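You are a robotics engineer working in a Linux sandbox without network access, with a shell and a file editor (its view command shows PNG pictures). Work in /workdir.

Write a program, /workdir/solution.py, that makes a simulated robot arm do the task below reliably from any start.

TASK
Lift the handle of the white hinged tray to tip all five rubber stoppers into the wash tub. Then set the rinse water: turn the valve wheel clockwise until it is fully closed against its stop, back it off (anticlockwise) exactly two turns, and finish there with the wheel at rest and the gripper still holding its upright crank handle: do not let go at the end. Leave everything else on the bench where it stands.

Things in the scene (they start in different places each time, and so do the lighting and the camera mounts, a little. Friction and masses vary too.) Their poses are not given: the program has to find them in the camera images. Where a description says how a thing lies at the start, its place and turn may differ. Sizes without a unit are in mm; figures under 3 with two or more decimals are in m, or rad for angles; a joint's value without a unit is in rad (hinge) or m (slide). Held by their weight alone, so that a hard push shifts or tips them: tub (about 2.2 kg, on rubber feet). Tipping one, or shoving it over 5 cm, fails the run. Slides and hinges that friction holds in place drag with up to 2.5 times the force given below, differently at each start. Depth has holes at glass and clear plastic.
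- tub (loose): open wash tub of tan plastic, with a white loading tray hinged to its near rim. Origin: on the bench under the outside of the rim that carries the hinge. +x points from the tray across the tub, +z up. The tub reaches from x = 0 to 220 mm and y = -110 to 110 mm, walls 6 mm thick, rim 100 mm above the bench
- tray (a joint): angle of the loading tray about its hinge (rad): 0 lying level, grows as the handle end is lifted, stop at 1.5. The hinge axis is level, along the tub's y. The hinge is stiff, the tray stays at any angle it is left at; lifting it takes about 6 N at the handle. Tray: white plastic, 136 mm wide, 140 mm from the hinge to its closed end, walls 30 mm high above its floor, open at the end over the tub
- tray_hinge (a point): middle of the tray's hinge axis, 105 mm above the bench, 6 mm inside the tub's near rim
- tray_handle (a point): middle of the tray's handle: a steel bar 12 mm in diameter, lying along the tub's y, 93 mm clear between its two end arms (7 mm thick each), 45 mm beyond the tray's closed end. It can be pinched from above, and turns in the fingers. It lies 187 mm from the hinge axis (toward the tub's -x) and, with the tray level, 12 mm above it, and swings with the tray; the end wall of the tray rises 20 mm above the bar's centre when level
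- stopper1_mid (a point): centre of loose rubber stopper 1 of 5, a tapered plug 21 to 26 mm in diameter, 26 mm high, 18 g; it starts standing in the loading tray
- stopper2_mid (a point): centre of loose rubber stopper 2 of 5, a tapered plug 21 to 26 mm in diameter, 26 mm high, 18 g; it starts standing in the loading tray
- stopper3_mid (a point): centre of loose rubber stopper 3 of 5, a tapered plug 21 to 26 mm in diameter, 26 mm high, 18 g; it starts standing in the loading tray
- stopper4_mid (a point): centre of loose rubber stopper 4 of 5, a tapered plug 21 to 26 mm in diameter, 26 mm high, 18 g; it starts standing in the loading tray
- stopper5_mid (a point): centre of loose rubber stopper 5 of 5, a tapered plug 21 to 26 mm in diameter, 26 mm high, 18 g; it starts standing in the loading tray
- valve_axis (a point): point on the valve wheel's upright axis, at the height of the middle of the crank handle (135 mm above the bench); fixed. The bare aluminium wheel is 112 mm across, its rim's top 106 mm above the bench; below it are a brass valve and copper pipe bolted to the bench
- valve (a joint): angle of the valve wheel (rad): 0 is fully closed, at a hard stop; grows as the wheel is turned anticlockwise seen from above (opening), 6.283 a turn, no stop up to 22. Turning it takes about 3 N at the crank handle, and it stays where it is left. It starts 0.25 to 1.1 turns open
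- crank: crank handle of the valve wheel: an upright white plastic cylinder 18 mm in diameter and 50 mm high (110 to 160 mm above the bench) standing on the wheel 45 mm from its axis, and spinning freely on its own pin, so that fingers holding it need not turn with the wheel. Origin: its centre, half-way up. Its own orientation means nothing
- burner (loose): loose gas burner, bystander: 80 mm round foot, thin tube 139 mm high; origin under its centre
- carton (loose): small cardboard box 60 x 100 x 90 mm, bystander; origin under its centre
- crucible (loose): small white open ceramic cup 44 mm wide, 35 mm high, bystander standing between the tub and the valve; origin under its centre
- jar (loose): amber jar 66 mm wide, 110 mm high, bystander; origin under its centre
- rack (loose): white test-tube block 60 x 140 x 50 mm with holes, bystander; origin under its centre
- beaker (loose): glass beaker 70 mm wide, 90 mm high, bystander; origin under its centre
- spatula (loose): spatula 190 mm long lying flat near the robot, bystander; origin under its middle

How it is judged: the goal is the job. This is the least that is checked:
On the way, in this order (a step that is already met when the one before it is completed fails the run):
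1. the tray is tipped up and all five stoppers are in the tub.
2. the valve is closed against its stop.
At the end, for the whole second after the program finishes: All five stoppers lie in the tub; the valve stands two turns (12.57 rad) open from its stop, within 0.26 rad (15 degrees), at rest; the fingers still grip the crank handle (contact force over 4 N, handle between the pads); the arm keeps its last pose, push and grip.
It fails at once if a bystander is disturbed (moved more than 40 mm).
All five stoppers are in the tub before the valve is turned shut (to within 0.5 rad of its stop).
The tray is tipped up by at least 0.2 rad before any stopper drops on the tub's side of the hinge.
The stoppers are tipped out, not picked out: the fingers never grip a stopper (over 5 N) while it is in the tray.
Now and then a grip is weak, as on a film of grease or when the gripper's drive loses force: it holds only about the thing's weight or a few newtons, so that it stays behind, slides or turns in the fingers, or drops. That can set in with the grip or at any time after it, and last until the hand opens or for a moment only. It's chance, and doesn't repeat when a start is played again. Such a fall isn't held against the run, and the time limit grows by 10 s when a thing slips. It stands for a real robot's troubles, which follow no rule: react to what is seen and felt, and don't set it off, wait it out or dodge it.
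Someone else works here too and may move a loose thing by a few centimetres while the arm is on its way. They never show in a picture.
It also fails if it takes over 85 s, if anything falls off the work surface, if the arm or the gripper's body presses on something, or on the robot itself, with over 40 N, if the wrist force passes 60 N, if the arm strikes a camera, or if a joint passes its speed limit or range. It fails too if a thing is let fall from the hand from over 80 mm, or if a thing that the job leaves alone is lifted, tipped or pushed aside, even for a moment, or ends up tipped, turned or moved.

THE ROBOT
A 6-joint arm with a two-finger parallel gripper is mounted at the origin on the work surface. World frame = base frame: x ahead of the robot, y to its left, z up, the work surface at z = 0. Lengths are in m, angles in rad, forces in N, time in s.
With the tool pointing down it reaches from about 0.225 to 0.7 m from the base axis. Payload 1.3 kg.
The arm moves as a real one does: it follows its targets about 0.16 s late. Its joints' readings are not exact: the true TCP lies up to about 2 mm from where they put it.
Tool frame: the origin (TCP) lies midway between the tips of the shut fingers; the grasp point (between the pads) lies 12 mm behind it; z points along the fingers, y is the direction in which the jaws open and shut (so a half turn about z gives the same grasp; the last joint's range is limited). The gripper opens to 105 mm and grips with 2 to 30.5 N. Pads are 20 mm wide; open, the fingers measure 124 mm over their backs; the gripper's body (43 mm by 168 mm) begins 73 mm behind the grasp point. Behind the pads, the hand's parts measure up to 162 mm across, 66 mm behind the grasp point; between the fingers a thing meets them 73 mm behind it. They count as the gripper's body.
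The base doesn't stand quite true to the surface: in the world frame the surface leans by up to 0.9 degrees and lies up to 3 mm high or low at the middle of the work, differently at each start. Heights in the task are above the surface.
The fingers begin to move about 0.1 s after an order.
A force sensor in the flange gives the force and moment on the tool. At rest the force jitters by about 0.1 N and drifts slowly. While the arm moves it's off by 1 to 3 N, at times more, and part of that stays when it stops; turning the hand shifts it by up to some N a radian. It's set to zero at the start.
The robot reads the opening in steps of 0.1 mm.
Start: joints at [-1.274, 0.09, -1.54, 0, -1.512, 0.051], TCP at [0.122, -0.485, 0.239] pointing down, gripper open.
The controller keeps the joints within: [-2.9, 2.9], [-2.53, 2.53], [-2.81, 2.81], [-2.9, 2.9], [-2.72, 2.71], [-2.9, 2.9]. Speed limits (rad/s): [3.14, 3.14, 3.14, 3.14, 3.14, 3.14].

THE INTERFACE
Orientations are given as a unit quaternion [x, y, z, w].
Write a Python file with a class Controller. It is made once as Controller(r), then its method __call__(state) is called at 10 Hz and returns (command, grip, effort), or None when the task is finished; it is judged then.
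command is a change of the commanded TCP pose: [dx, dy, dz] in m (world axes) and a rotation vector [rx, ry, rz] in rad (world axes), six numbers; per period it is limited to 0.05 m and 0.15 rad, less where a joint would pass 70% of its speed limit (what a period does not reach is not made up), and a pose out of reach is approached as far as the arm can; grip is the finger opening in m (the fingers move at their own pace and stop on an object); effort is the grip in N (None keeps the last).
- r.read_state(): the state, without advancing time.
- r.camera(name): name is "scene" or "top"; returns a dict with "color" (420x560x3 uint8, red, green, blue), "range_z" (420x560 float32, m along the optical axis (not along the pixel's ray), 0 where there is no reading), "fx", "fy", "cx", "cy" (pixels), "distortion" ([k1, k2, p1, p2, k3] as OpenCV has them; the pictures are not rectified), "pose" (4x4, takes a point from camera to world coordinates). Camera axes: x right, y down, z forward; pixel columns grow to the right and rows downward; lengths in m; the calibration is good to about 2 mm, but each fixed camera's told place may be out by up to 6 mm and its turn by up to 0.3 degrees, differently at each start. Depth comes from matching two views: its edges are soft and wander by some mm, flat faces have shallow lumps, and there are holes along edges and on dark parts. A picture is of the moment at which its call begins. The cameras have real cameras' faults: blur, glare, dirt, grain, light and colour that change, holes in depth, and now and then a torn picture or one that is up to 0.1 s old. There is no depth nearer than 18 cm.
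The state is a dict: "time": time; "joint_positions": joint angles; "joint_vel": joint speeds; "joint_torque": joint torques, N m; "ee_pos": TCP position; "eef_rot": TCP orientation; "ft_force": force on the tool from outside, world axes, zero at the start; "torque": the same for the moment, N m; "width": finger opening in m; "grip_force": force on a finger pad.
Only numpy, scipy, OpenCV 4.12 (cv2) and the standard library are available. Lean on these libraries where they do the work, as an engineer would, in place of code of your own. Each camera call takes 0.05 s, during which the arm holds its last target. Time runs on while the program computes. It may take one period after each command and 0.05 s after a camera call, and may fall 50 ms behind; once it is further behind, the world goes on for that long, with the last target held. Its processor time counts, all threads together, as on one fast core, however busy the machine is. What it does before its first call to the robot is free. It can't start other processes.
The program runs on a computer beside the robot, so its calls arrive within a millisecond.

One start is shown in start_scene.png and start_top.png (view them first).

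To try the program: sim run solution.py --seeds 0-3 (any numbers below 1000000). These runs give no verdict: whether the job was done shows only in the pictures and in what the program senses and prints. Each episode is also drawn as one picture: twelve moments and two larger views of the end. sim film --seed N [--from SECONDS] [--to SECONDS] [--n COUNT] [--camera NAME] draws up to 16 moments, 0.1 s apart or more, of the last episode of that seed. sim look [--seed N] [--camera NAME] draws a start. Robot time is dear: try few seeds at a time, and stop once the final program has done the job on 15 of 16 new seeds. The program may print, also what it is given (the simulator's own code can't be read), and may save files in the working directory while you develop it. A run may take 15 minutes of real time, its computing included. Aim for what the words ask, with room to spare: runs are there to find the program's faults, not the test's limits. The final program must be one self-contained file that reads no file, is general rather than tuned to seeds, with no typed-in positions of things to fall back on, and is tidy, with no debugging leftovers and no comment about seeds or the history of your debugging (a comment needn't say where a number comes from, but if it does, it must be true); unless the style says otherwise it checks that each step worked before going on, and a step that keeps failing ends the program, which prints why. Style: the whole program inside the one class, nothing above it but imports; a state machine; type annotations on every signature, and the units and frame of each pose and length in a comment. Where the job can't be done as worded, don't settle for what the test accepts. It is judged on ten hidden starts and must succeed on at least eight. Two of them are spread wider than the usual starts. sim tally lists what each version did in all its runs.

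View /workdir/start_scene.png

View /workdir/start_top.png

```bash
cd /workdir; ls -la; sim --help; sim run --help; sim film --help; sim look --help; nproc; python3 -V
```

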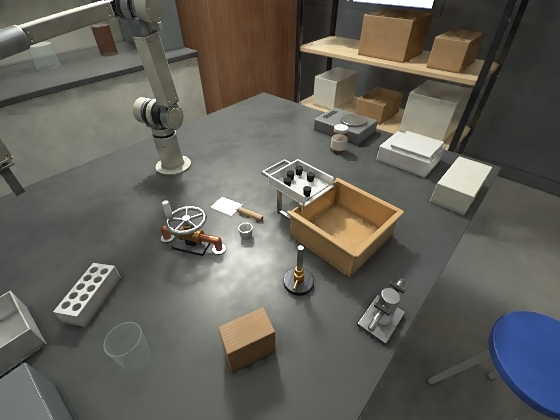

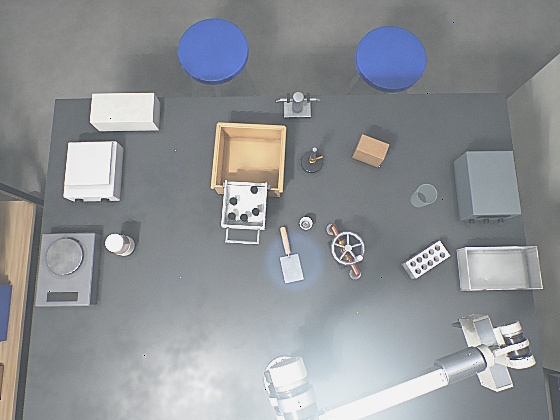

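```text
total 596
drwxr-xr-x  3 agent agent   4096 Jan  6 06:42 .
drwxr-xr-x 23 root  root    4096 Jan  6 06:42 ..
drwxr-xr-x  2 agent agent   4096 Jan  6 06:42 pics
-rw-r--r--  1 agent agent 268224 Jan  1  1970 start_scene.png
-rw-r--r--  1 agent agent 327201 Jan  1  1970 start_top.png
usage: sim [-h] {run,look,film,tally} ...

positional arguments:
  {run,look,film,tally}

options:
  -h, --help            show this help message and exit
usage: sim run [-h] [--seeds SEEDS] [--film] program

positional arguments:
  program

options:
  -h, --help     show this help message and exit
  --seeds SEEDS
  --film
usage: sim film [-h] [--seed SEED] [--from START] [--to STOP] [--n N]
                [--camera CAMERA]

options:
  -h, --help       show this help message and exit
  --seed SEED
  --from START
  --to STOP
  --n N
  --camera CAMERA
usage: sim look [-h] [--seed SEED] [--camera CAMERA]

options:
  -h, --help       show this help message and exit
  --seed SEED
  --camera CAMERA
4
Python 3.13.15
```

```bash
cd /workdir; mkdir -p data; cat > cap.py <<'E'
import numpy as np, pickle, os, time
class Controller:
    def __init__(s, r):
        s.r=r; s.fr=[]; s.n=0
    def __call__(s, st):
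        s.fr.append(dict(st=st, top=s.r.camera('top'), scene=s.r.camera('scene')))
        s.n+=1
        if s.n>=5:
            k=len(os.listdir('/workdir/data'))
            fn='/workdir/data/c_%d.pkl'%int(time.time()*1000)
            pickle.dump(s.fr,open(fn,'wb')); print(fn); print(st)
            for c in('top','scene'):
                print({k:v for k,v in s.fr[0][c].items() if k not in('color','range_z')})
            return None
        return np.zeros(6),0.105,None
E
time sim run cap.py --seeds 0-7; ls data pics
```

```text
seed 0: ran (2.2 s)
  peaks (forces smoothed over 0.04 s; joint_speed as a share of its limit): {'wrist_N': 0.02, 'joint_speed': 0.0}
  printed:
    /workdir/data/c_1799217757043.pkl
    {'time': 0.8, 'joint_positions': array([-1.27349441e+00,  9.09381686e-02, -1.54188884e+00,  1.15165488e-04,
           -1.51150739e+00,  5.05012643e-02]), 'joint_vel': array([ 0.00023384, -0.00039889, -0.00025148,  0.00371288,  0.00179685,
            0.00132818]), 'joint_torque': array([-8.24667293e-02, -1.29677544e+01,  8.26750882e+00, -3.29520183e-01,
           -9.91170919e-03,  1.87153933e-02]), 'ee_pos': array([ 0.12199426, -0.48419117,  0.23720078]), 'eef_rot': array([ 0.78876286, -0.61469608, -0.00108946, -0.00083407]), 'ft_force': array([-0.20782662, -0.07761146,  0.44418241]), 'torque': array([-0.00791022, -0.00587621, -0.00464842]), 'grip_force': 0.0, 'width': 0.10504200000000001}
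    {'fx': 405.74333333333334, 'fy': 405.88916666666665, 'cx': 281.18, 'cy': 209.58166666666665, 'distortion': array([ 8.700e-03, -5.664e-02, -3.500e-04,  8.000e-05,  3.764e-02]), 'pose': array([[-0.02204798, -0.97450909,  0.223262  ,  0.26139024],
           [-0.99970071,  0.02385797,  0.00541261, -0.02582786],
           [-0.01060121, -0.22307584, -0.97474344,  1.38530076],
           [ 0.        ,  0.        ,  0.        ,  1.        ]])}
    {'fx': 295.60125, 'fy': 294.805, 'cx': 276.90125, 'cy': 203.38375, 'distortion': array([ 0.057, -0.05 ,  0.   ,  0.   ,  0.   ]), 'pose': array([[ 0.72322521,  0.46853261, -0.5073682 ,  0.99793042],
           [ 0.69057388, -0.48288563,  0.53845072, -0.48762118],
           [ 0.00728091, -0.73979636, -0.67279145,  0.70403027],
           [ 0.        ,  0.        ,  0.        ,  1.        ]])}
seed 1: ran (2.2 s)
  peaks (forces smoothed over 0.04 s; joint_speed as a share of its limit): {'wrist_N': 0.02, 'joint_speed': 0.0}
  printed:
    /workdir/data/c_1799217757121.pkl
    {'time': 0.8, 'joint_positions': array([-1.27350669e+00,  9.09454405e-02, -1.54188669e+00,  1.15735768e-04,
           -1.51150306e+00,  5.05049201e-02]), 'joint_vel': array([-1.08038558e-03, -1.08479835e-03,  5.99048337e-04,  9.52106037e-05,
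           -4.70509280e-05, -4.70053231e-04]), 'joint_torque': array([ 1.20710639e-01, -1.30305932e+01,  8.25940756e+00, -3.18145642e-01,
           -2.57129226e-02, -5.66231534e-03]), 'ee_pos': array([ 0.12198905, -0.48419454,  0.23719814]), 'eef_rot': array([ 0.78875795, -0.61470238, -0.00108962, -0.00083454]), 'ft_force': array([0.04941651, 0.18350563, 0.01278025]), 'torque': array([ 0.00867636, -0.01263225,  0.00440401]), 'grip_force': 0.0, 'width': 0.10504200000000001}
    {'fx': 405.74333333333334, 'fy': 405.88916666666665, 'cx': 281.18, 'cy': 209.58166666666665, 'distortion': array([ 8.700e-03, -5.664e-02, -3.500e-04,  8.000e-05,  3.764e-02]), 'pose': array([[-3.64142920e-02, -9.75299892e-01,  2.17862616e-01,
             2.60988960e-01],
           [-9.99299905e-01,  3.74099199e-02,  4.45658907e-04,
            -2.53369402e-03],
           [-8.58487411e-03, -2.17693863e-01, -9.75979345e-01,
             1.40725909e+00],
           [ 0.00000000e+00,  0.00000000e+00,  0.00000000e+00,
             1.00000000e+00]])}
    {'fx': 295.60125, 'fy': 294.805, 'cx': 276.90125, 'cy': 203.38375, 'distortion': array([ 0.057, -0.05 ,  0.   ,  0.   ,  0.   ]), 'pose': array([[ 0.73893976,  0.42783702, -0.52050313,  1.00878074],
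           [ 0.67376782, -0.47176765,  0.56874618, -0.50259526],
           [-0.00222587, -0.77096742, -0.63687069,  0.66168447],
           [ 0.        ,  0.        ,  0.        ,  1.        ]])}
seed 2: ran (2.2 s)
  peaks (forces smoothed over 0.04 s; joint_speed as a share of its limit): {'wrist_N': 0.03, 'joint_speed': 0.0}
  printed:
    /workdir/data/c_1799217757089.pkl
    {'time': 0.8, 'joint_positions': array([-1.27349378e+00,  9.09391735e-02, -1.54189232e+00,  1.24167267e-04,
           -1.51150399e+00,  5.05057854e-02]), 'joint_vel': array([-0.00032272,  0.00010686,  0.00059598, -0.00292149, -0.00333175,
           -0.00145491]), 'joint_torque': array([ -0.04975074, -13.0004286 ,   8.22672129,  -0.35877503,
             0.01965476,   0.02586431]), 'ee_pos': array([ 0.12199697, -0.48419022,  0.23719833]), 'eef_rot': array([ 0.78876149, -0.61469783, -0.00108733, -0.00083806]), 'ft_force': array([-0.17593639, -0.09452017,  0.08083126]), 'torque': array([-0.00887806, -0.00735451,  0.00972612]), 'grip_force': 0.0, 'width': 0.10504200000000001}
    {'fx': 405.74333333333334, 'fy': 405.88916666666665, 'cx': 281.18, 'cy': 209.58166666666665, 'distortion': array([ 8.700e-03, -5.664e-02, -3.500e-04,  8.000e-05,  3.764e-02]), 'pose': array([[-8.25811208e-02, -9.69868974e-01,  2.29204126e-01,
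             2.51237270e-01],
           [-9.96553331e-01,  8.21793347e-02, -1.13143859e-02,
            -1.39173213e-03],
           [-7.86237074e-03, -2.29348490e-01, -9.73312619e-01,
             1.40778753e+00],
           [ 0.00000000e+00,  0.00000000e+00,  0.00000000e+00,
             1.00000000e+00]])}
    {'fx': 295.60125, 'fy': 294.805, 'cx': 276.90125, 'cy': 203.38375, 'distortion': array([ 0.057, -0.05 ,  0.   ,  0.   ,  0.   ]), 'pose': array([[ 0.71647853,  0.46493572, -0.52008969,  1.01522832],
           [ 0.69755632, -0.48665009,  0.52591527, -0.48274063],
           [-0.0085849 , -0.73959885, -0.67299319,  0.686949  ],
           [ 0.        ,  0.        ,  0.        ,  1.        ]])}
seed 3: ran (2.2 s)
  peaks (forces smoothed over 0.04 s; joint_speed as a share of its limit): {'wrist_N': 0.02, 'joint_speed': 0.0}
  printed:
    /workdir/data/c_1799217757067.pkl
    {'time': 0.8, 'joint_positions': array([-1.27348956e+00,  9.09451278e-02, -1.54188275e+00,  1.26587449e-04,
           -1.51149726e+00,  5.05030107e-02]), 'joint_vel': array([-0.0019707 , -0.00043851,  0.00101871,  0.00075445, -0.00285496,
           -0.00198484]), 'joint_torque': array([-1.55291279e-01, -1.30838207e+01,  8.25747342e+00, -3.76044959e-01,
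           -2.40816307e-02, -5.31004401e-03]), 'ee_pos': array([ 0.12200113, -0.48419428,  0.23719976]), 'eef_rot': array([ 0.78876361, -0.61469513, -0.0010824 , -0.00083608]), 'ft_force': array([-0.03864436, -0.12298522,  0.0089457 ]), 'torque': array([0.00557593, 0.00760819, 0.00379599]), 'grip_force': 0.0, 'width': 0.10504200000000001}
    {'fx': 405.74333333333334, 'fy': 405.88916666666665, 'cx': 281.18, 'cy': 209.58166666666665, 'distortion': array([ 8.700e-03, -5.664e-02, -3.500e-04,  8.000e-05,  3.764e-02]), 'pose': array([[ 0.08093008, -0.97327141,  0.21492575,  0.24704029],
           [-0.99670772, -0.08008581,  0.01264812, -0.00960662],
           [ 0.00490245, -0.21524177, -0.97654849,  1.40326966],
           [ 0.        ,  0.        ,  0.        ,  1.        ]])}
    {'fx': 295.60125, 'fy': 294.805, 'cx': 276.90125, 'cy': 203.38375, 'distortion': array([ 0.057, -0.05 ,  0.   ,  0.   ,  0.   ]), 'pose': array([[ 0.71912161,  0.47649889, -0.50577952,  1.0059504 ],
           [ 0.69482588, -0.48364381,  0.53226466, -0.49400396],
           [ 0.00900638, -0.73419171, -0.67888247,  0.69496506],
           [ 0.        ,  0.        ,  0.        ,  1.        ]])}
seed 4: ran (2.2 s)
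  peaks (forces smoothed over 0.04 s; joint_speed as a share of its limit): {'wrist_N': 0.01, 'joint_speed': 0.0}
  printed:
    /workdir/data/c_1799217764235.pkl
    {'time': 0.8, 'joint_positions': array([-1.27351226e+00,  9.09420208e-02, -1.53970510e+00,  1.09342402e-04,
           -1.51150265e+00,  5.05015813e-02]), 'joint_vel': array([-9.54017773e-04, -5.43895952e-04, -1.86034576e-05, -2.88147250e-03,
           -2.19939533e-04,  3.74452093e-04]), 'joint_torque': array([  0.06760815, -13.05669162,  10.18935081,  -0.36348288,
            -0.04624784,  -0.01744545]), 'ee_pos': array([ 0.1221847 , -0.48484884,  0.23822362]), 'eef_rot': array([ 7.88758131e-01, -6.14703611e-01, -1.96748919e-04, -2.04605555e-04]), 'ft_force': array([ 0.20719031, -0.26820942,  0.25533785]), 'torque': array([ 0.00597528, -0.00483047,  0.00121729]), 'grip_force': 0.0, 'width': 0.10504200000000001}
    {'fx': 405.74333333333334, 'fy': 405.88916666666665, 'cx': 281.18, 'cy': 209.58166666666665, 'distortion': array([ 8.700e-03, -5.664e-02, -3.500e-04,  8.000e-05,  3.764e-02]), 'pose': array([[ 0.07389443, -0.97230936,  0.22170727,  0.25701033],
           [-0.9972477 , -0.07339327,  0.01050972, -0.01306077],
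           [ 0.00605312, -0.22187368, -0.97505663,  1.41273723],
           [ 0.        ,  0.        ,  0.        ,  1.        ]])}
    {'fx': 295.60125, 'fy': 294.805, 'cx': 276.90125, 'cy': 203.38375, 'distortion': array([ 0.057, -0.05 ,  0.   ,  0.   ,  0.   ]), 'pose': array([[ 0.70943962,  0.44828307, -0.54381771,  1.01995231],
           [ 0.70454526, -0.47043488,  0.5313257 , -0.46409341],
           [-0.0176465 , -0.7600877 , -0.64958086,  0.69220965],
           [ 0.        ,  0.        ,  0.        ,  1.        ]])}
seed 5: ran (2.2 s)
  peaks (forces smoothed over 0.04 s; joint_speed as a share of its limit): {'wrist_N': 0.03, 'joint_speed': 0.0}
  printed:
    /workdir/data/c_1799217763836.pkl
    {'time': 0.8, 'joint_positions': array([-1.27349934e+00,  9.09426894e-02, -1.53970763e+00,  1.19672030e-04,
           -1.51150336e+00,  5.05003910e-02]), 'joint_vel': array([ 0.00274117, -0.00152224,  0.00120188,  0.00374828, -0.00306731,
            0.00057103]), 'joint_torque': array([-2.48968031e-02, -9.14334278e+00,  1.01915301e+01, -3.16103942e-01,
           -1.35559295e-02, -2.66315192e-03]), 'ee_pos': array([ 0.12219348, -0.48484544,  0.23822173]), 'eef_rot': array([ 7.88762277e-01, -6.14698290e-01, -1.95389210e-04, -2.09946877e-04]), 'ft_force': array([-0.06785872, -0.11042388,  0.05081596]), 'torque': array([-0.01257324,  0.0173463 , -0.00851002]), 'grip_force': 0.0, 'width': 0.10504200000000001}
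    {'fx': 405.74333333333334, 'fy': 405.88916666666665, 'cx': 281.18, 'cy': 209.58166666666665, 'distortion': array([ 8.700e-03, -5.664e-02, -3.500e-04,  8.000e-05,  3.764e-02]), 'pose': array([[-0.08977326, -0.97134828,  0.22005288,  0.25386506],
           [-0.99583585,  0.09106318, -0.0042961 , -0.00981975],
           [-0.01586571, -0.21952223, -0.97547848,  1.39406801],
           [ 0.        ,  0.        ,  0.        ,  1.        ]])}
    {'fx': 295.60125, 'fy': 294.805, 'cx': 276.90125, 'cy': 203.38375, 'distortion': array([ 0.057, -0.05 ,  0.   ,  0.   ,  0.   ]), 'pose': array([[ 0.72955113,  0.46206622, -0.50423204,  1.00426248],
           [ 0.68353757, -0.46775771,  0.56033839, -0.50279324],
           [ 0.02305502, -0.75345706, -0.65709279,  0.68399562],
           [ 0.        ,  0.        ,  0.        ,  1.        ]])}
seed 6: ran (2.2 s)
  peaks (forces smoothed over 0.04 s; joint_speed as a share of its limit): {'wrist_N': 0.01, 'joint_speed': 0.0}
  printed:
    /workdir/data/c_1799217763871.pkl
    {'time': 0.8, 'joint_positions': array([-1.27350683e+00,  9.09467198e-02, -1.53970440e+00,  1.15056813e-04,
           -1.51150642e+00,  5.05018116e-02]), 'joint_vel': array([-3.93164990e-04,  6.54488873e-05,  3.17618120e-04,  3.08748922e-03,
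            1.27309928e-03,  3.85093387e-03]), 'joint_torque': array([ 0.08592793, -9.21576682, 10.2343576 , -0.32404252,  0.014639  ,
            0.02254567]), 'ee_pos': array([ 0.12218866, -0.48484694,  0.2382214 ]), 'eef_rot': array([ 7.88759625e-01, -6.14701692e-01, -1.98291912e-04, -2.09169844e-04]), 'ft_force': array([-0.26180855, -0.18021511,  0.16135613]), 'torque': array([-0.00471103,  0.02010609, -0.00088524]), 'grip_force': 0.0, 'width': 0.10504200000000001}
    {'fx': 405.74333333333334, 'fy': 405.88916666666665, 'cx': 281.18, 'cy': 209.58166666666665, 'distortion': array([ 8.700e-03, -5.664e-02, -3.500e-04,  8.000e-05,  3.764e-02]), 'pose': array([[ 2.26879330e-02, -9.79608025e-01,  1.99633103e-01,
             2.95609335e-01],
           [-9.99736316e-01, -2.29386024e-02,  1.05749784e-03,
            -2.14964462e-02],
           [ 3.54337103e-03, -1.99604456e-01, -9.79870147e-01,
             1.40232851e+00],
           [ 0.00000000e+00,  0.00000000e+00,  0.00000000e+00,
             1.00000000e+00]])}
    {'fx': 295.60125, 'fy': 294.805, 'cx': 276.90125, 'cy': 203.38375, 'distortion': array([ 0.057, -0.05 ,  0.   ,  0.   ,  0.   ]), 'pose': array([[ 0.73263775,  0.44639598, -0.51378259,  1.00685429],
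           [ 0.68061393, -0.4833609 ,  0.55056963, -0.48934302],
           [-0.00257035, -0.75305569, -0.65795177,  0.69428768],
           [ 0.        ,  0.        ,  0.        ,  1.        ]])}
seed 7: ran (2.2 s)
  peaks (forces smoothed over 0.04 s; joint_speed as a share of its limit): {'wrist_N': 0.02, 'joint_speed': 0.0}
  printed:
    /workdir/data/c_1799217763855.pkl
    {'time': 0.8, 'joint_positions': array([-1.27349102e+00,  9.09411409e-02, -1.54189305e+00,  1.16092557e-04,
           -1.51150554e+00,  5.05014402e-02]), 'joint_vel': array([-5.90134557e-05,  1.50009425e-03, -4.01720819e-04,  3.55514510e-05,
           -8.72625580e-05, -1.17890387e-03]), 'joint_torque': array([-8.12960352e-02, -9.11957902e+00,  8.26904665e+00, -3.78890171e-01,
            2.67120913e-03, -3.16465094e-02]), 'ee_pos': array([ 0.12199593, -0.48418996,  0.23719729]), 'eef_rot': array([ 0.78876383, -0.61469483, -0.00109138, -0.00083598]), 'ft_force': array([-0.05954702,  0.21477626, -0.12634182]), 'torque': array([2.06452937e-02, 1.44331089e-03, 3.81584608e-05]), 'grip_force': 0.0, 'width': 0.10504200000000001}
    {'fx': 405.74333333333334, 'fy': 405.88916666666665, 'cx': 281.18, 'cy': 209.58166666666665, 'distortion': array([ 8.700e-03, -5.664e-02, -3.500e-04,  8.000e-05,  3.764e-02]), 'pose': array([[ 0.09366531, -0.96584515,  0.24159877,  0.23057317],
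           [-0.99559569, -0.08988903,  0.02663052, -0.03001409],
           [-0.00400388, -0.24302905, -0.97001075,  1.38677665],
           [ 0.        ,  0.        ,  0.        ,  1.        ]])}
    {'fx': 295.60125, 'fy': 294.805, 'cx': 276.90125, 'cy': 203.38375, 'distortion': array([ 0.057, -0.05 ,  0.   ,  0.   ,  0.   ]), 'pose': array([[ 0.75168617,  0.42680459, -0.50279791,  0.9873029 ],
           [ 0.65945144, -0.4974664 ,  0.56360534, -0.50702214],
           [-0.00957572, -0.75522515, -0.65539552,  0.66489788],
           [ 0.        ,  0.        ,  0.        ,  1.        ]])}
seed 0 drawn, picture: /workdir/pics/film_8_0.png
seed 1 drawn, picture: /workdir/pics/film_8_1.png
seed 2 drawn, picture: /workdir/pics/film_8_2.png
seed 3 drawn, picture: /workdir/pics/film_8_3.png
seed 4 drawn, picture: /workdir/pics/film_8_4.png
seed 5 drawn, picture: /workdir/pics/film_8_5.png
seed 6 drawn, picture: /workdir/pics/film_8_6.png
seed 7 drawn, picture: /workdir/pics/film_8_7.png
8 run
data:
c_1799217757043.pkl
c_1799217757067.pkl
c_1799217757089.pkl
c_1799217757121.pkl
c_1799217763836.pkl
c_1799217763855.pkl
c_1799217763871.pkl
c_1799217764235.pkl

pics:
film_8_0.png
film_8_1.png
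film_8_2.png
film_8_3.png
film_8_4.png
film_8_5.png
film_8_6.png
film_8_7.png

real	0m18.101s
user	0m0.026s
sys	0m0.000s
```

```bash
cd /workdir/data; mv c_1799217757043.pkl s0.pkl; mv c_1799217757121.pkl s1.pkl; mv c_1799217757089.pkl s2.pkl; mv c_1799217757067.pkl s3.pkl; mv c_1799217764235.pkl s4.pkl; mv c_1799217763836.pkl s5.pkl; mv c_1799217763871.pkl s6.pkl; mv c_1799217763855.pkl s7.pkl; cd ..
cat > v.py <<'E'
import pickle,numpy as np,cv2
D=[pickle.load(open(f'data/s{i}.pkl','rb')) for i in range(8)]
for c in('top','scene'):
    ims=[d[0][c]['color'][:,:,::-1] for d in D]
    cv2.imwrite(f'pics/all_{c}.png',np.vstack([np.hstack(ims[:3]),np.hstack(ims[3:6]),np.hstack(ims[6:]+[ims[0]*0])]))
def cloud(p):
    u,v=np.meshgrid(np.arange(560.),np.arange(420.))
    K=np.array([[p['fx'],0,p['cx']],[0,p['fy'],p['cy']],[0,0,1]])
    n=cv2.undistortPoints(np.stack([u,v],-1).reshape(-1,1,2),K,p['distortion']).reshape(420,560,2)
    z=p['range_z']; P=np.dstack([n*z[...,None],z])
    return P@p['pose'][:3,:3].T+p['pose'][:3,3]
rows=[]
for c,(y0,y1,x0,x1) in(('top',(110,300,190,390)),('scene',(140,330,150,350))):
    p=D[0][0][c]; P=cloud(p)
    h=cv2.applyColorMap(np.clip((P[...,2]+.01)/.18*255,0,255).astype('uint8'),cv2.COLORMAP_TURBO); h[p['range_z']==0]=0
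    rows.append(np.hstack([cv2.resize(a[y0:y1,x0:x1],None,fx=4,fy=4,interpolation=cv2.INTER_NEAREST) for a in(p['color'][:,:,::-1],h)]))
cv2.imwrite('pics/z.png',np.vstack(rows))
E
python3 v.py
```

View /workdir/pics/all_top.png

View /workdir/pics/all_scene.png

View /workdir/pics/z.png

View /workdir/pics/film_8_0.png

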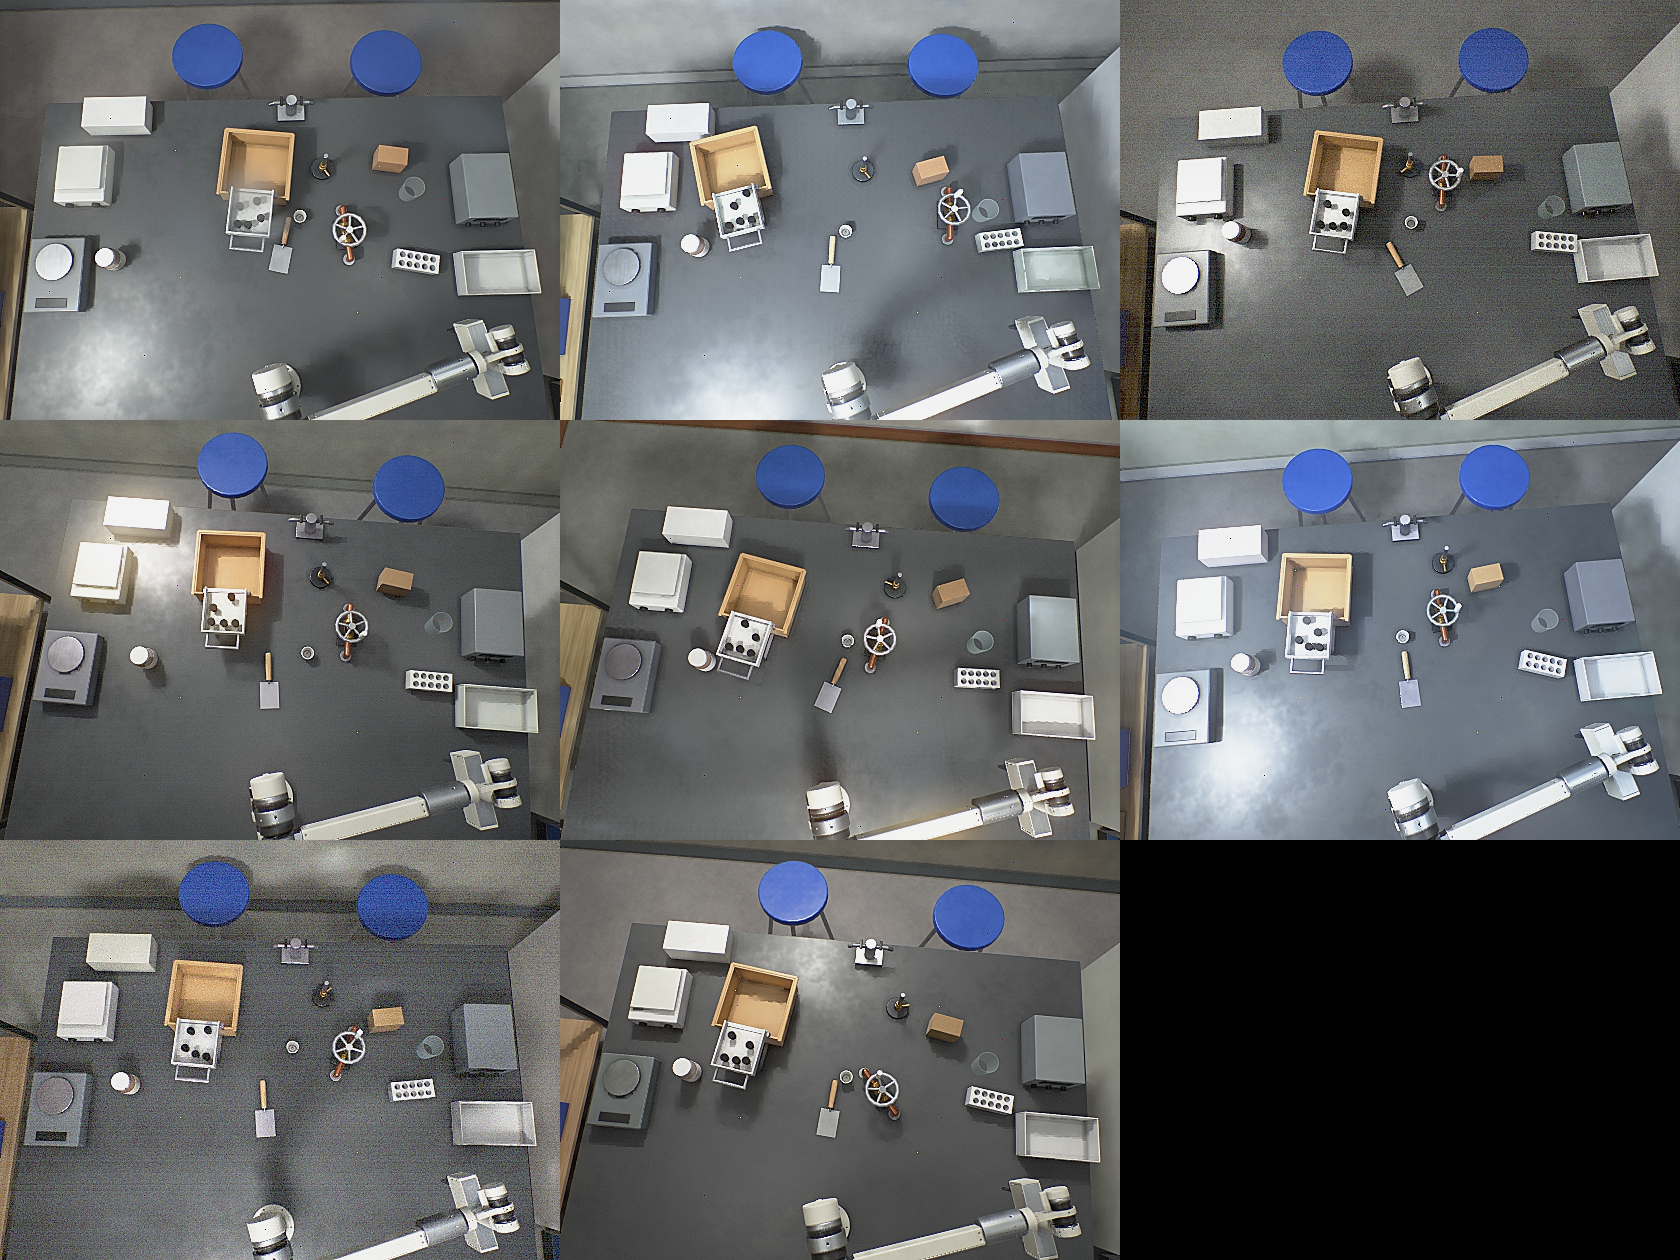

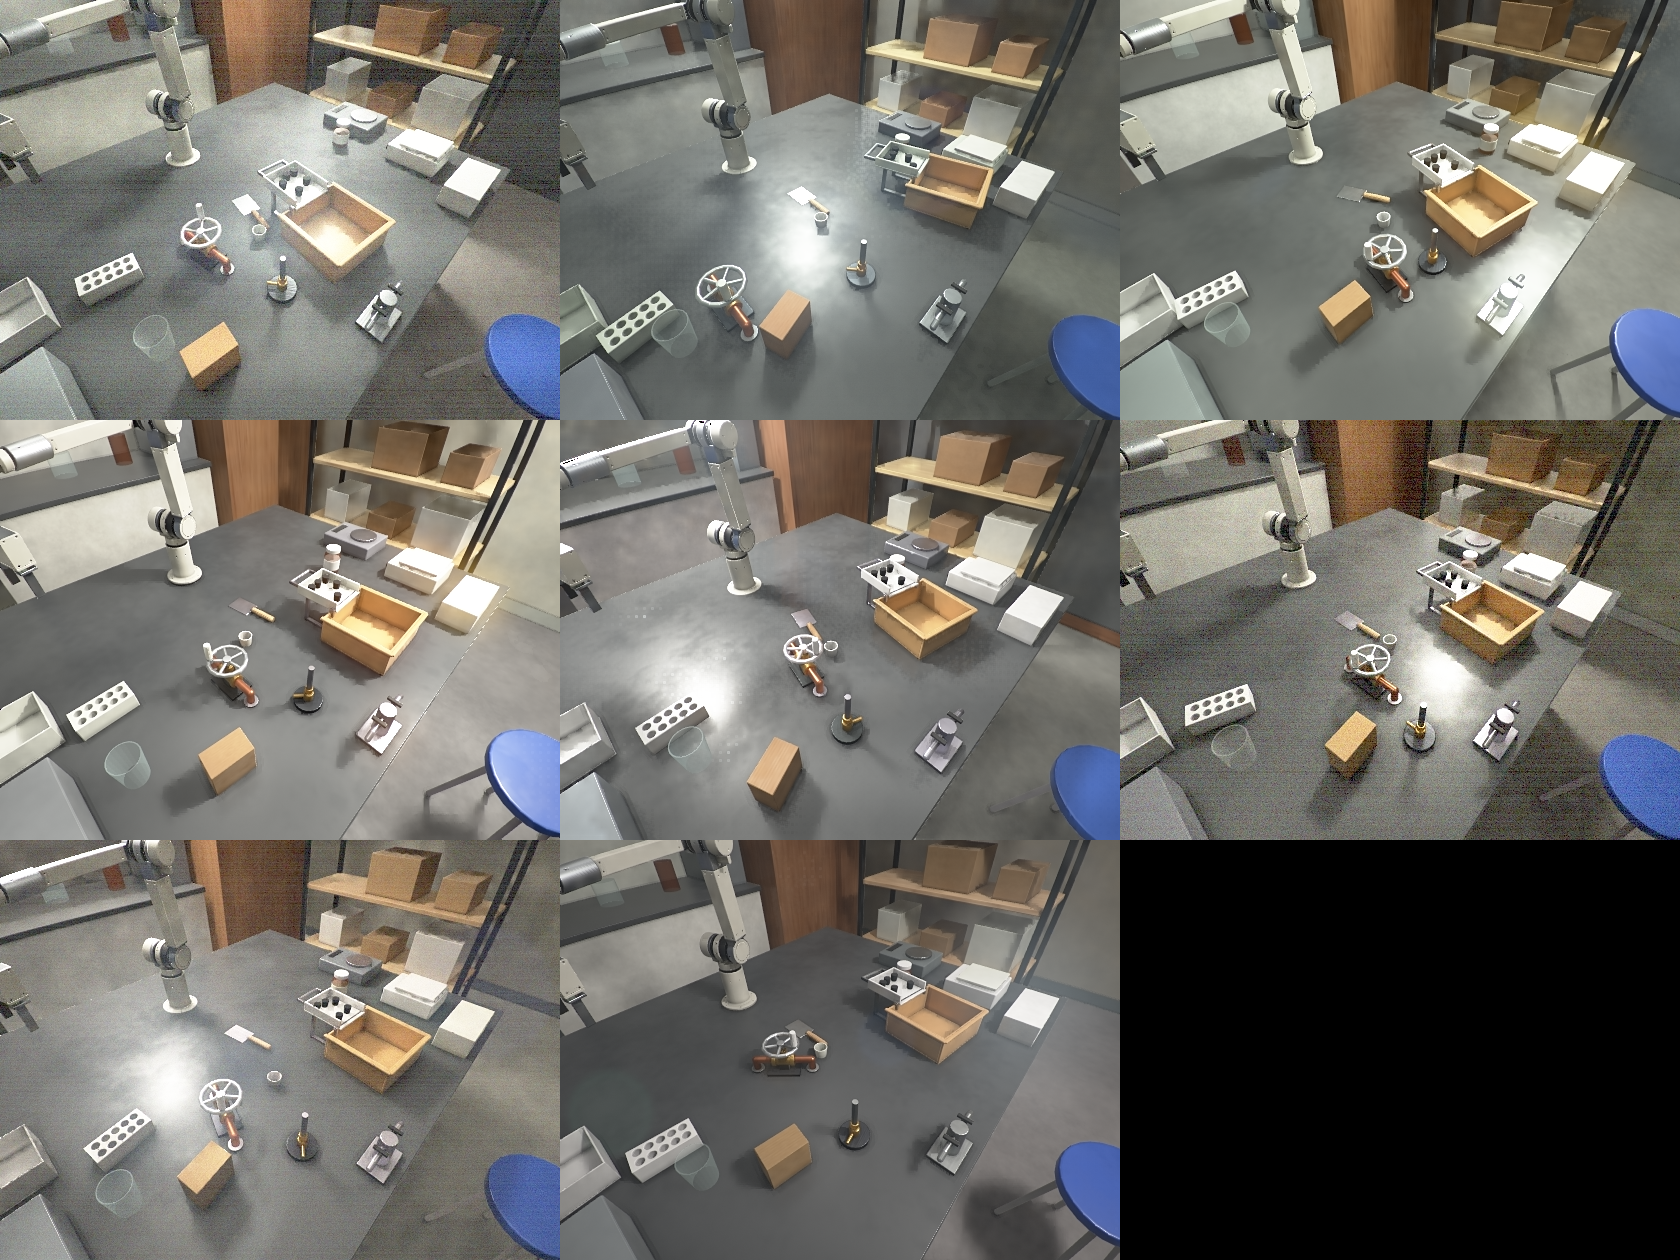

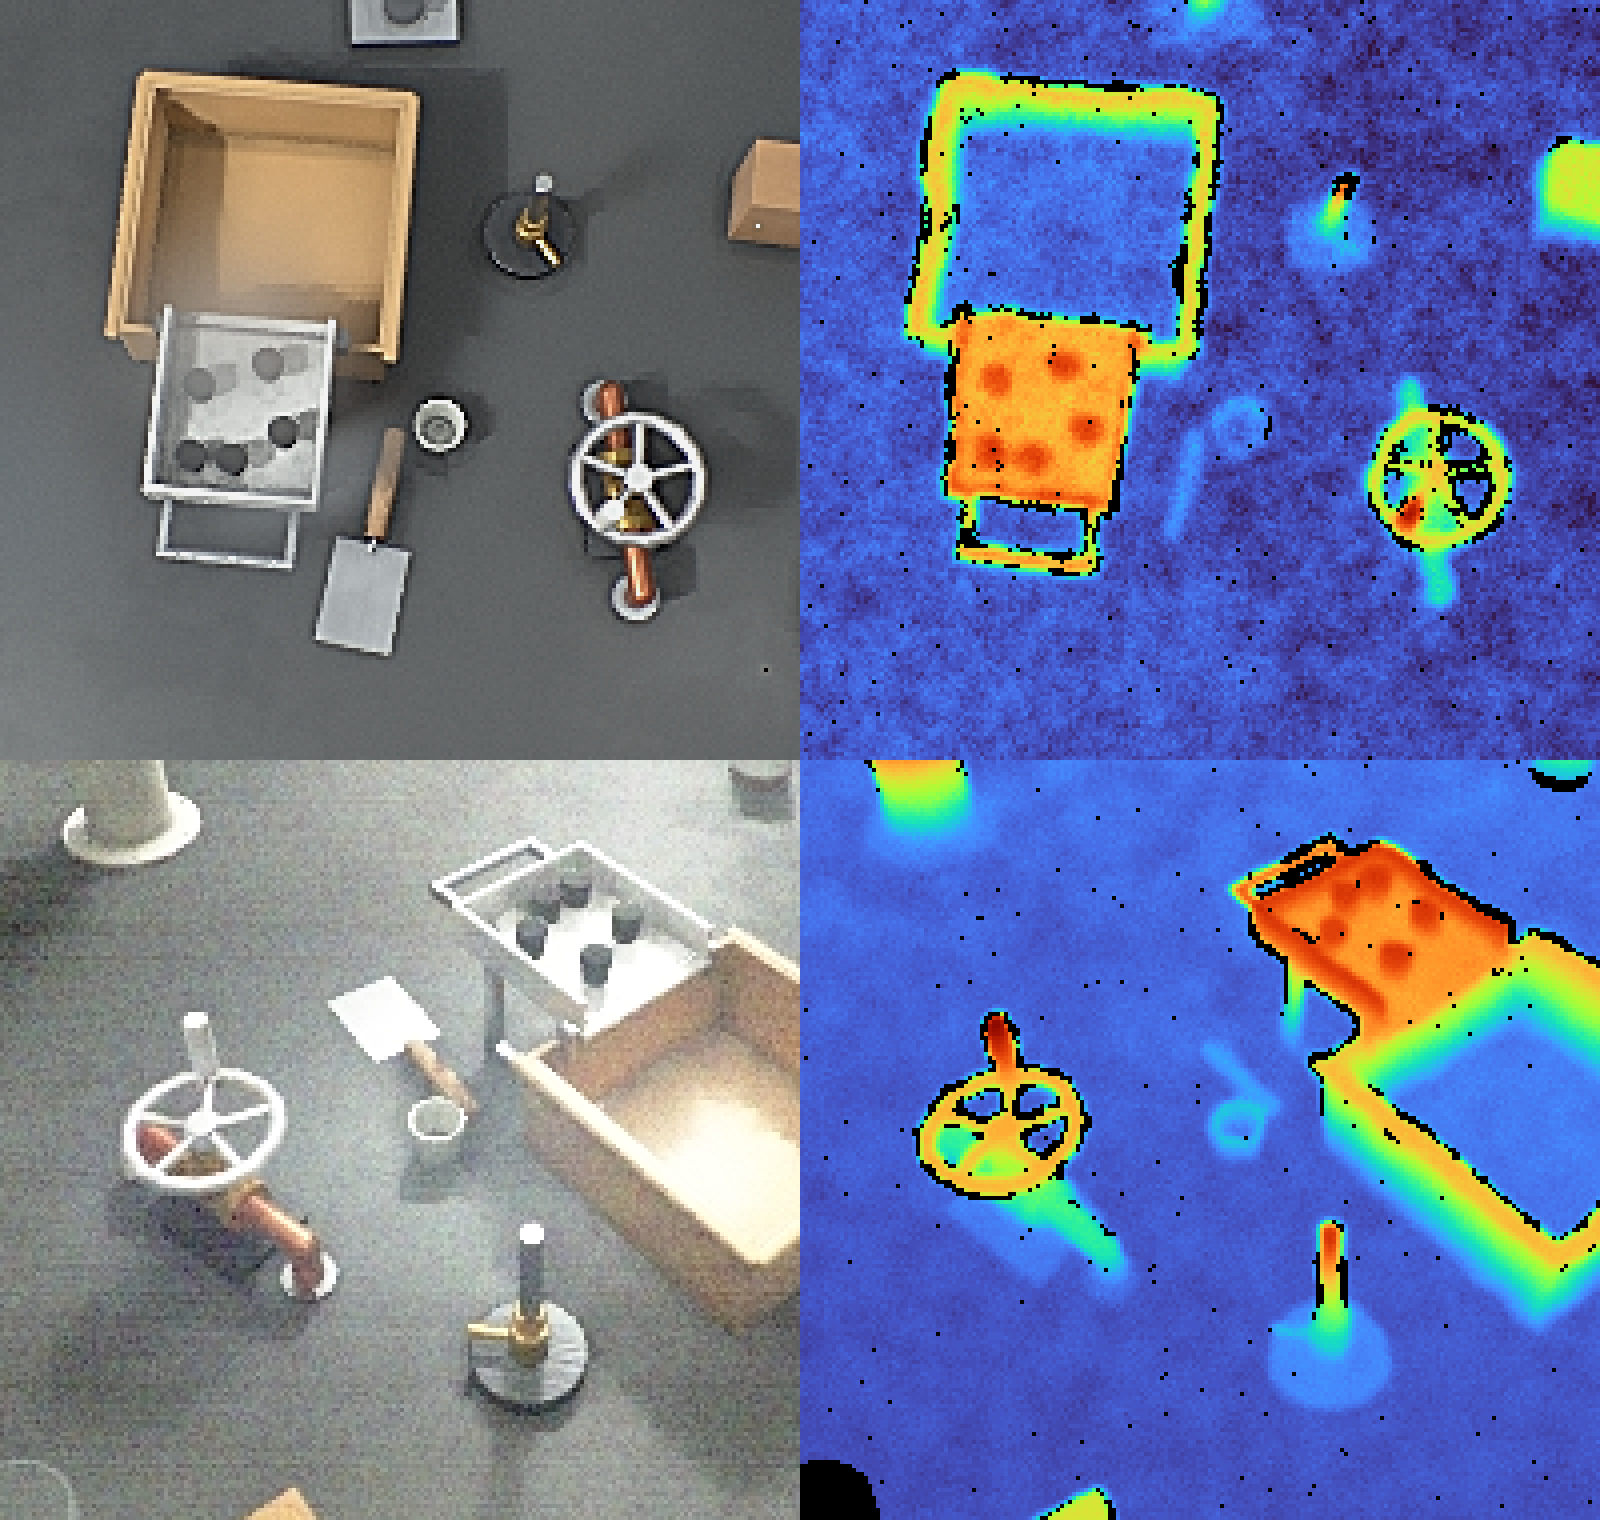

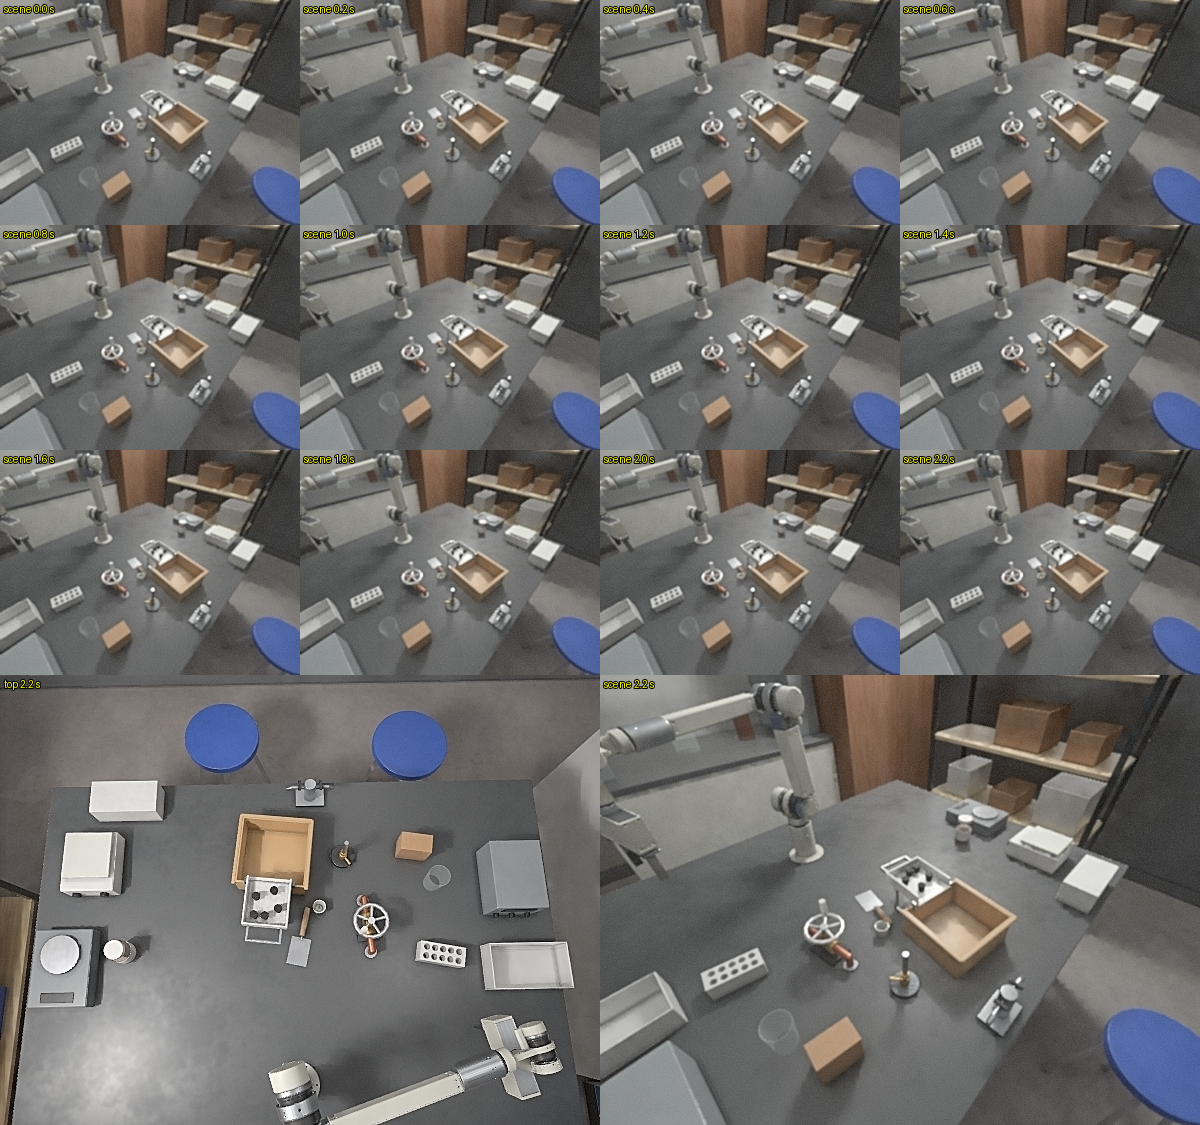

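```bash
cd /workdir; python3 -c "import matplotlib; print(matplotlib.__version__)"; cat > p0.py <<'E'
import pickle,numpy as np,cv2,time
D=[pickle.load(open(f'data/s{i}.pkl','rb')) for i in range(8)]
def rays(p):
    u,v=np.meshgrid(np.arange(560.),np.arange(420.))
    K=np.array([[p['fx'],0,p['cx']],[0,p['fy'],p['cy']],[0,0,1]])
    n=cv2.undistortPoints(np.stack([u,v],-1).reshape(-1,1,2),K,p['distortion']).reshape(420,560,2)
    return np.dstack([n,np.ones((420,560))])@p['pose'][:3,:3].T
def cloud(fr,c):
    z=np.stack([f[c]['range_z'] for f in fr]); z[z==0]=np.nan
    import warnings
    with warnings.catch_warnings():
        warnings.simplefilter('ignore'); z=np.nanmedian(z,0)
    p=fr[0][c]; P=rays(p)*z[...,None]+p['pose'][:3,3]
    Q=P.reshape(-1,3); Q=Q[np.isfinite(Q[:,0])]
    Q=Q[(Q[:,0]>.2)&(Q[:,0]<.8)&(abs(Q[:,1])<.45)&(abs(Q[:,2])<.03)]
    A=np.c_[Q[:,:2]-[.5,0],np.ones(len(Q))]; m=np.ones(len(Q),bool)
    for t in(.01,.006,.005,.004):
        w=np.linalg.lstsq(A[m],Q[m,2],rcond=None)[0]; r=Q[:,2]-A@w; m=abs(r)<t
    P[...,2]-=(P[...,0]-.5)*w[0]+P[...,1]*w[1]+w[2]
    return P,w,r[m].std()
def ortho(fr,c,w,h,x0,y0,n,res):
    p=fr[0][c]; col=np.mean([f[c]['color'] for f in fr],0).astype('uint8')
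    X,Y=np.meshgrid(x0+res*(np.arange(n)-n/2),y0+res*(np.arange(n)-n/2))
    W=np.dstack([X,Y,h+(X-.5)*w[0]+Y*w[1]+w[2]]).reshape(-1,3)
    C=(W-p['pose'][:3,3])@p['pose'][:3,:3]
    K=np.array([[p['fx'],0,p['cx']],[0,p['fy'],p['cy']],[0,0,1]])
    uv=cv2.projectPoints(C,np.zeros(3),np.zeros(3),K,p['distortion'])[0].reshape(n,n,2).astype('f4')
    return cv2.remap(col,uv[...,0],uv[...,1],cv2.INTER_CUBIC)[:,:,::-1]
if __name__=='__main__':
  for i,fr in enumerate(D):
    for c in('top','scene'):
        P,w,s=cloud(fr,c); 
        d=fr[0][c]['range_z']-fr[3][c]['range_z']; ok=(abs(d)<.03)&(fr[0][c]['range_z']>0)&(abs(P[...,2])<.01)
        print(i,c,np.round(np.degrees(w[:2]),2),round(w[2]*1e3,1),round(s*1e3,1),round(d[ok].std()*1e3,1))
  rows=[]
  for i in(0,1):
    r=[]
    for c in('top','scene'):
        P,w,s=cloud(D[i],c); Q=P.reshape(-1,3); Q=Q[np.isfinite(Q[:,0])]; Q=Q[np.argsort(Q[:,2])]; Q=Q[(Q[:,2]>.02)&(Q[:,2]<.2)]
        im=np.zeros((900,900,3),'uint8'); cm=cv2.applyColorMap(np.clip((Q[:,2]-.02)/.15*255,0,255).astype('uint8')[:,None],cv2.COLORMAP_TURBO)[:,0]
        for q,k in zip(Q,cm): cv2.circle(im,(int((q[0]-.1)*1000),int((q[1]+.4)*1000)),1,k.tolist(),-1)
        r.append(im[:,150:800])
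    rows.append(np.hstack(r))
  cv2.imwrite('pics/z.png',np.vstack(rows))
E
python3 p0.py
```

View /workdir/pics/z.png

```text
0 top [-0.03  0.58] 6.3 2.0 5.3
0 scene [-0.25  0.68] 10.4 1.3 3.3
1 top [-0.67  0.28] 0.3 2.0 5.4
1 scene [-0.65  0.18] -5.1 1.3 3.3
2 top [0.41 0.62] 3.0 2.0 5.4
2 scene [0.26 1.01] -2.1 1.3 3.3
3 top [0.93 0.07] -1.0 2.0 5.4
3 scene [0.99 0.28] -6.0 1.4 3.4
4 top [-0.52 -0.07] 3.4 2.0 5.4
4 scene [-0.65 -0.02] 5.4 1.3 3.3
5 top [0.13 0.82] -7.9 2.0 5.4
5 scene [-0.14  0.68] 0.7 1.3 3.3
6 top [-0.54 -0.06] 1.7 2.0 5.3
6 scene [-0.45  0.23] 5.2 1.3 3.4
7 top [0.66 0.74] 4.4 2.0 5.3
7 scene [0.23 0.77] -0.0 1.2 3.2
Traceback (most recent call last):
  File "<string>", line 1, in <module>
    import matplotlib; print(matplotlib.__version__)
    ^^^^^^^^^^^^^^^^^
ModuleNotFoundError: No module named 'matplotlib'
```

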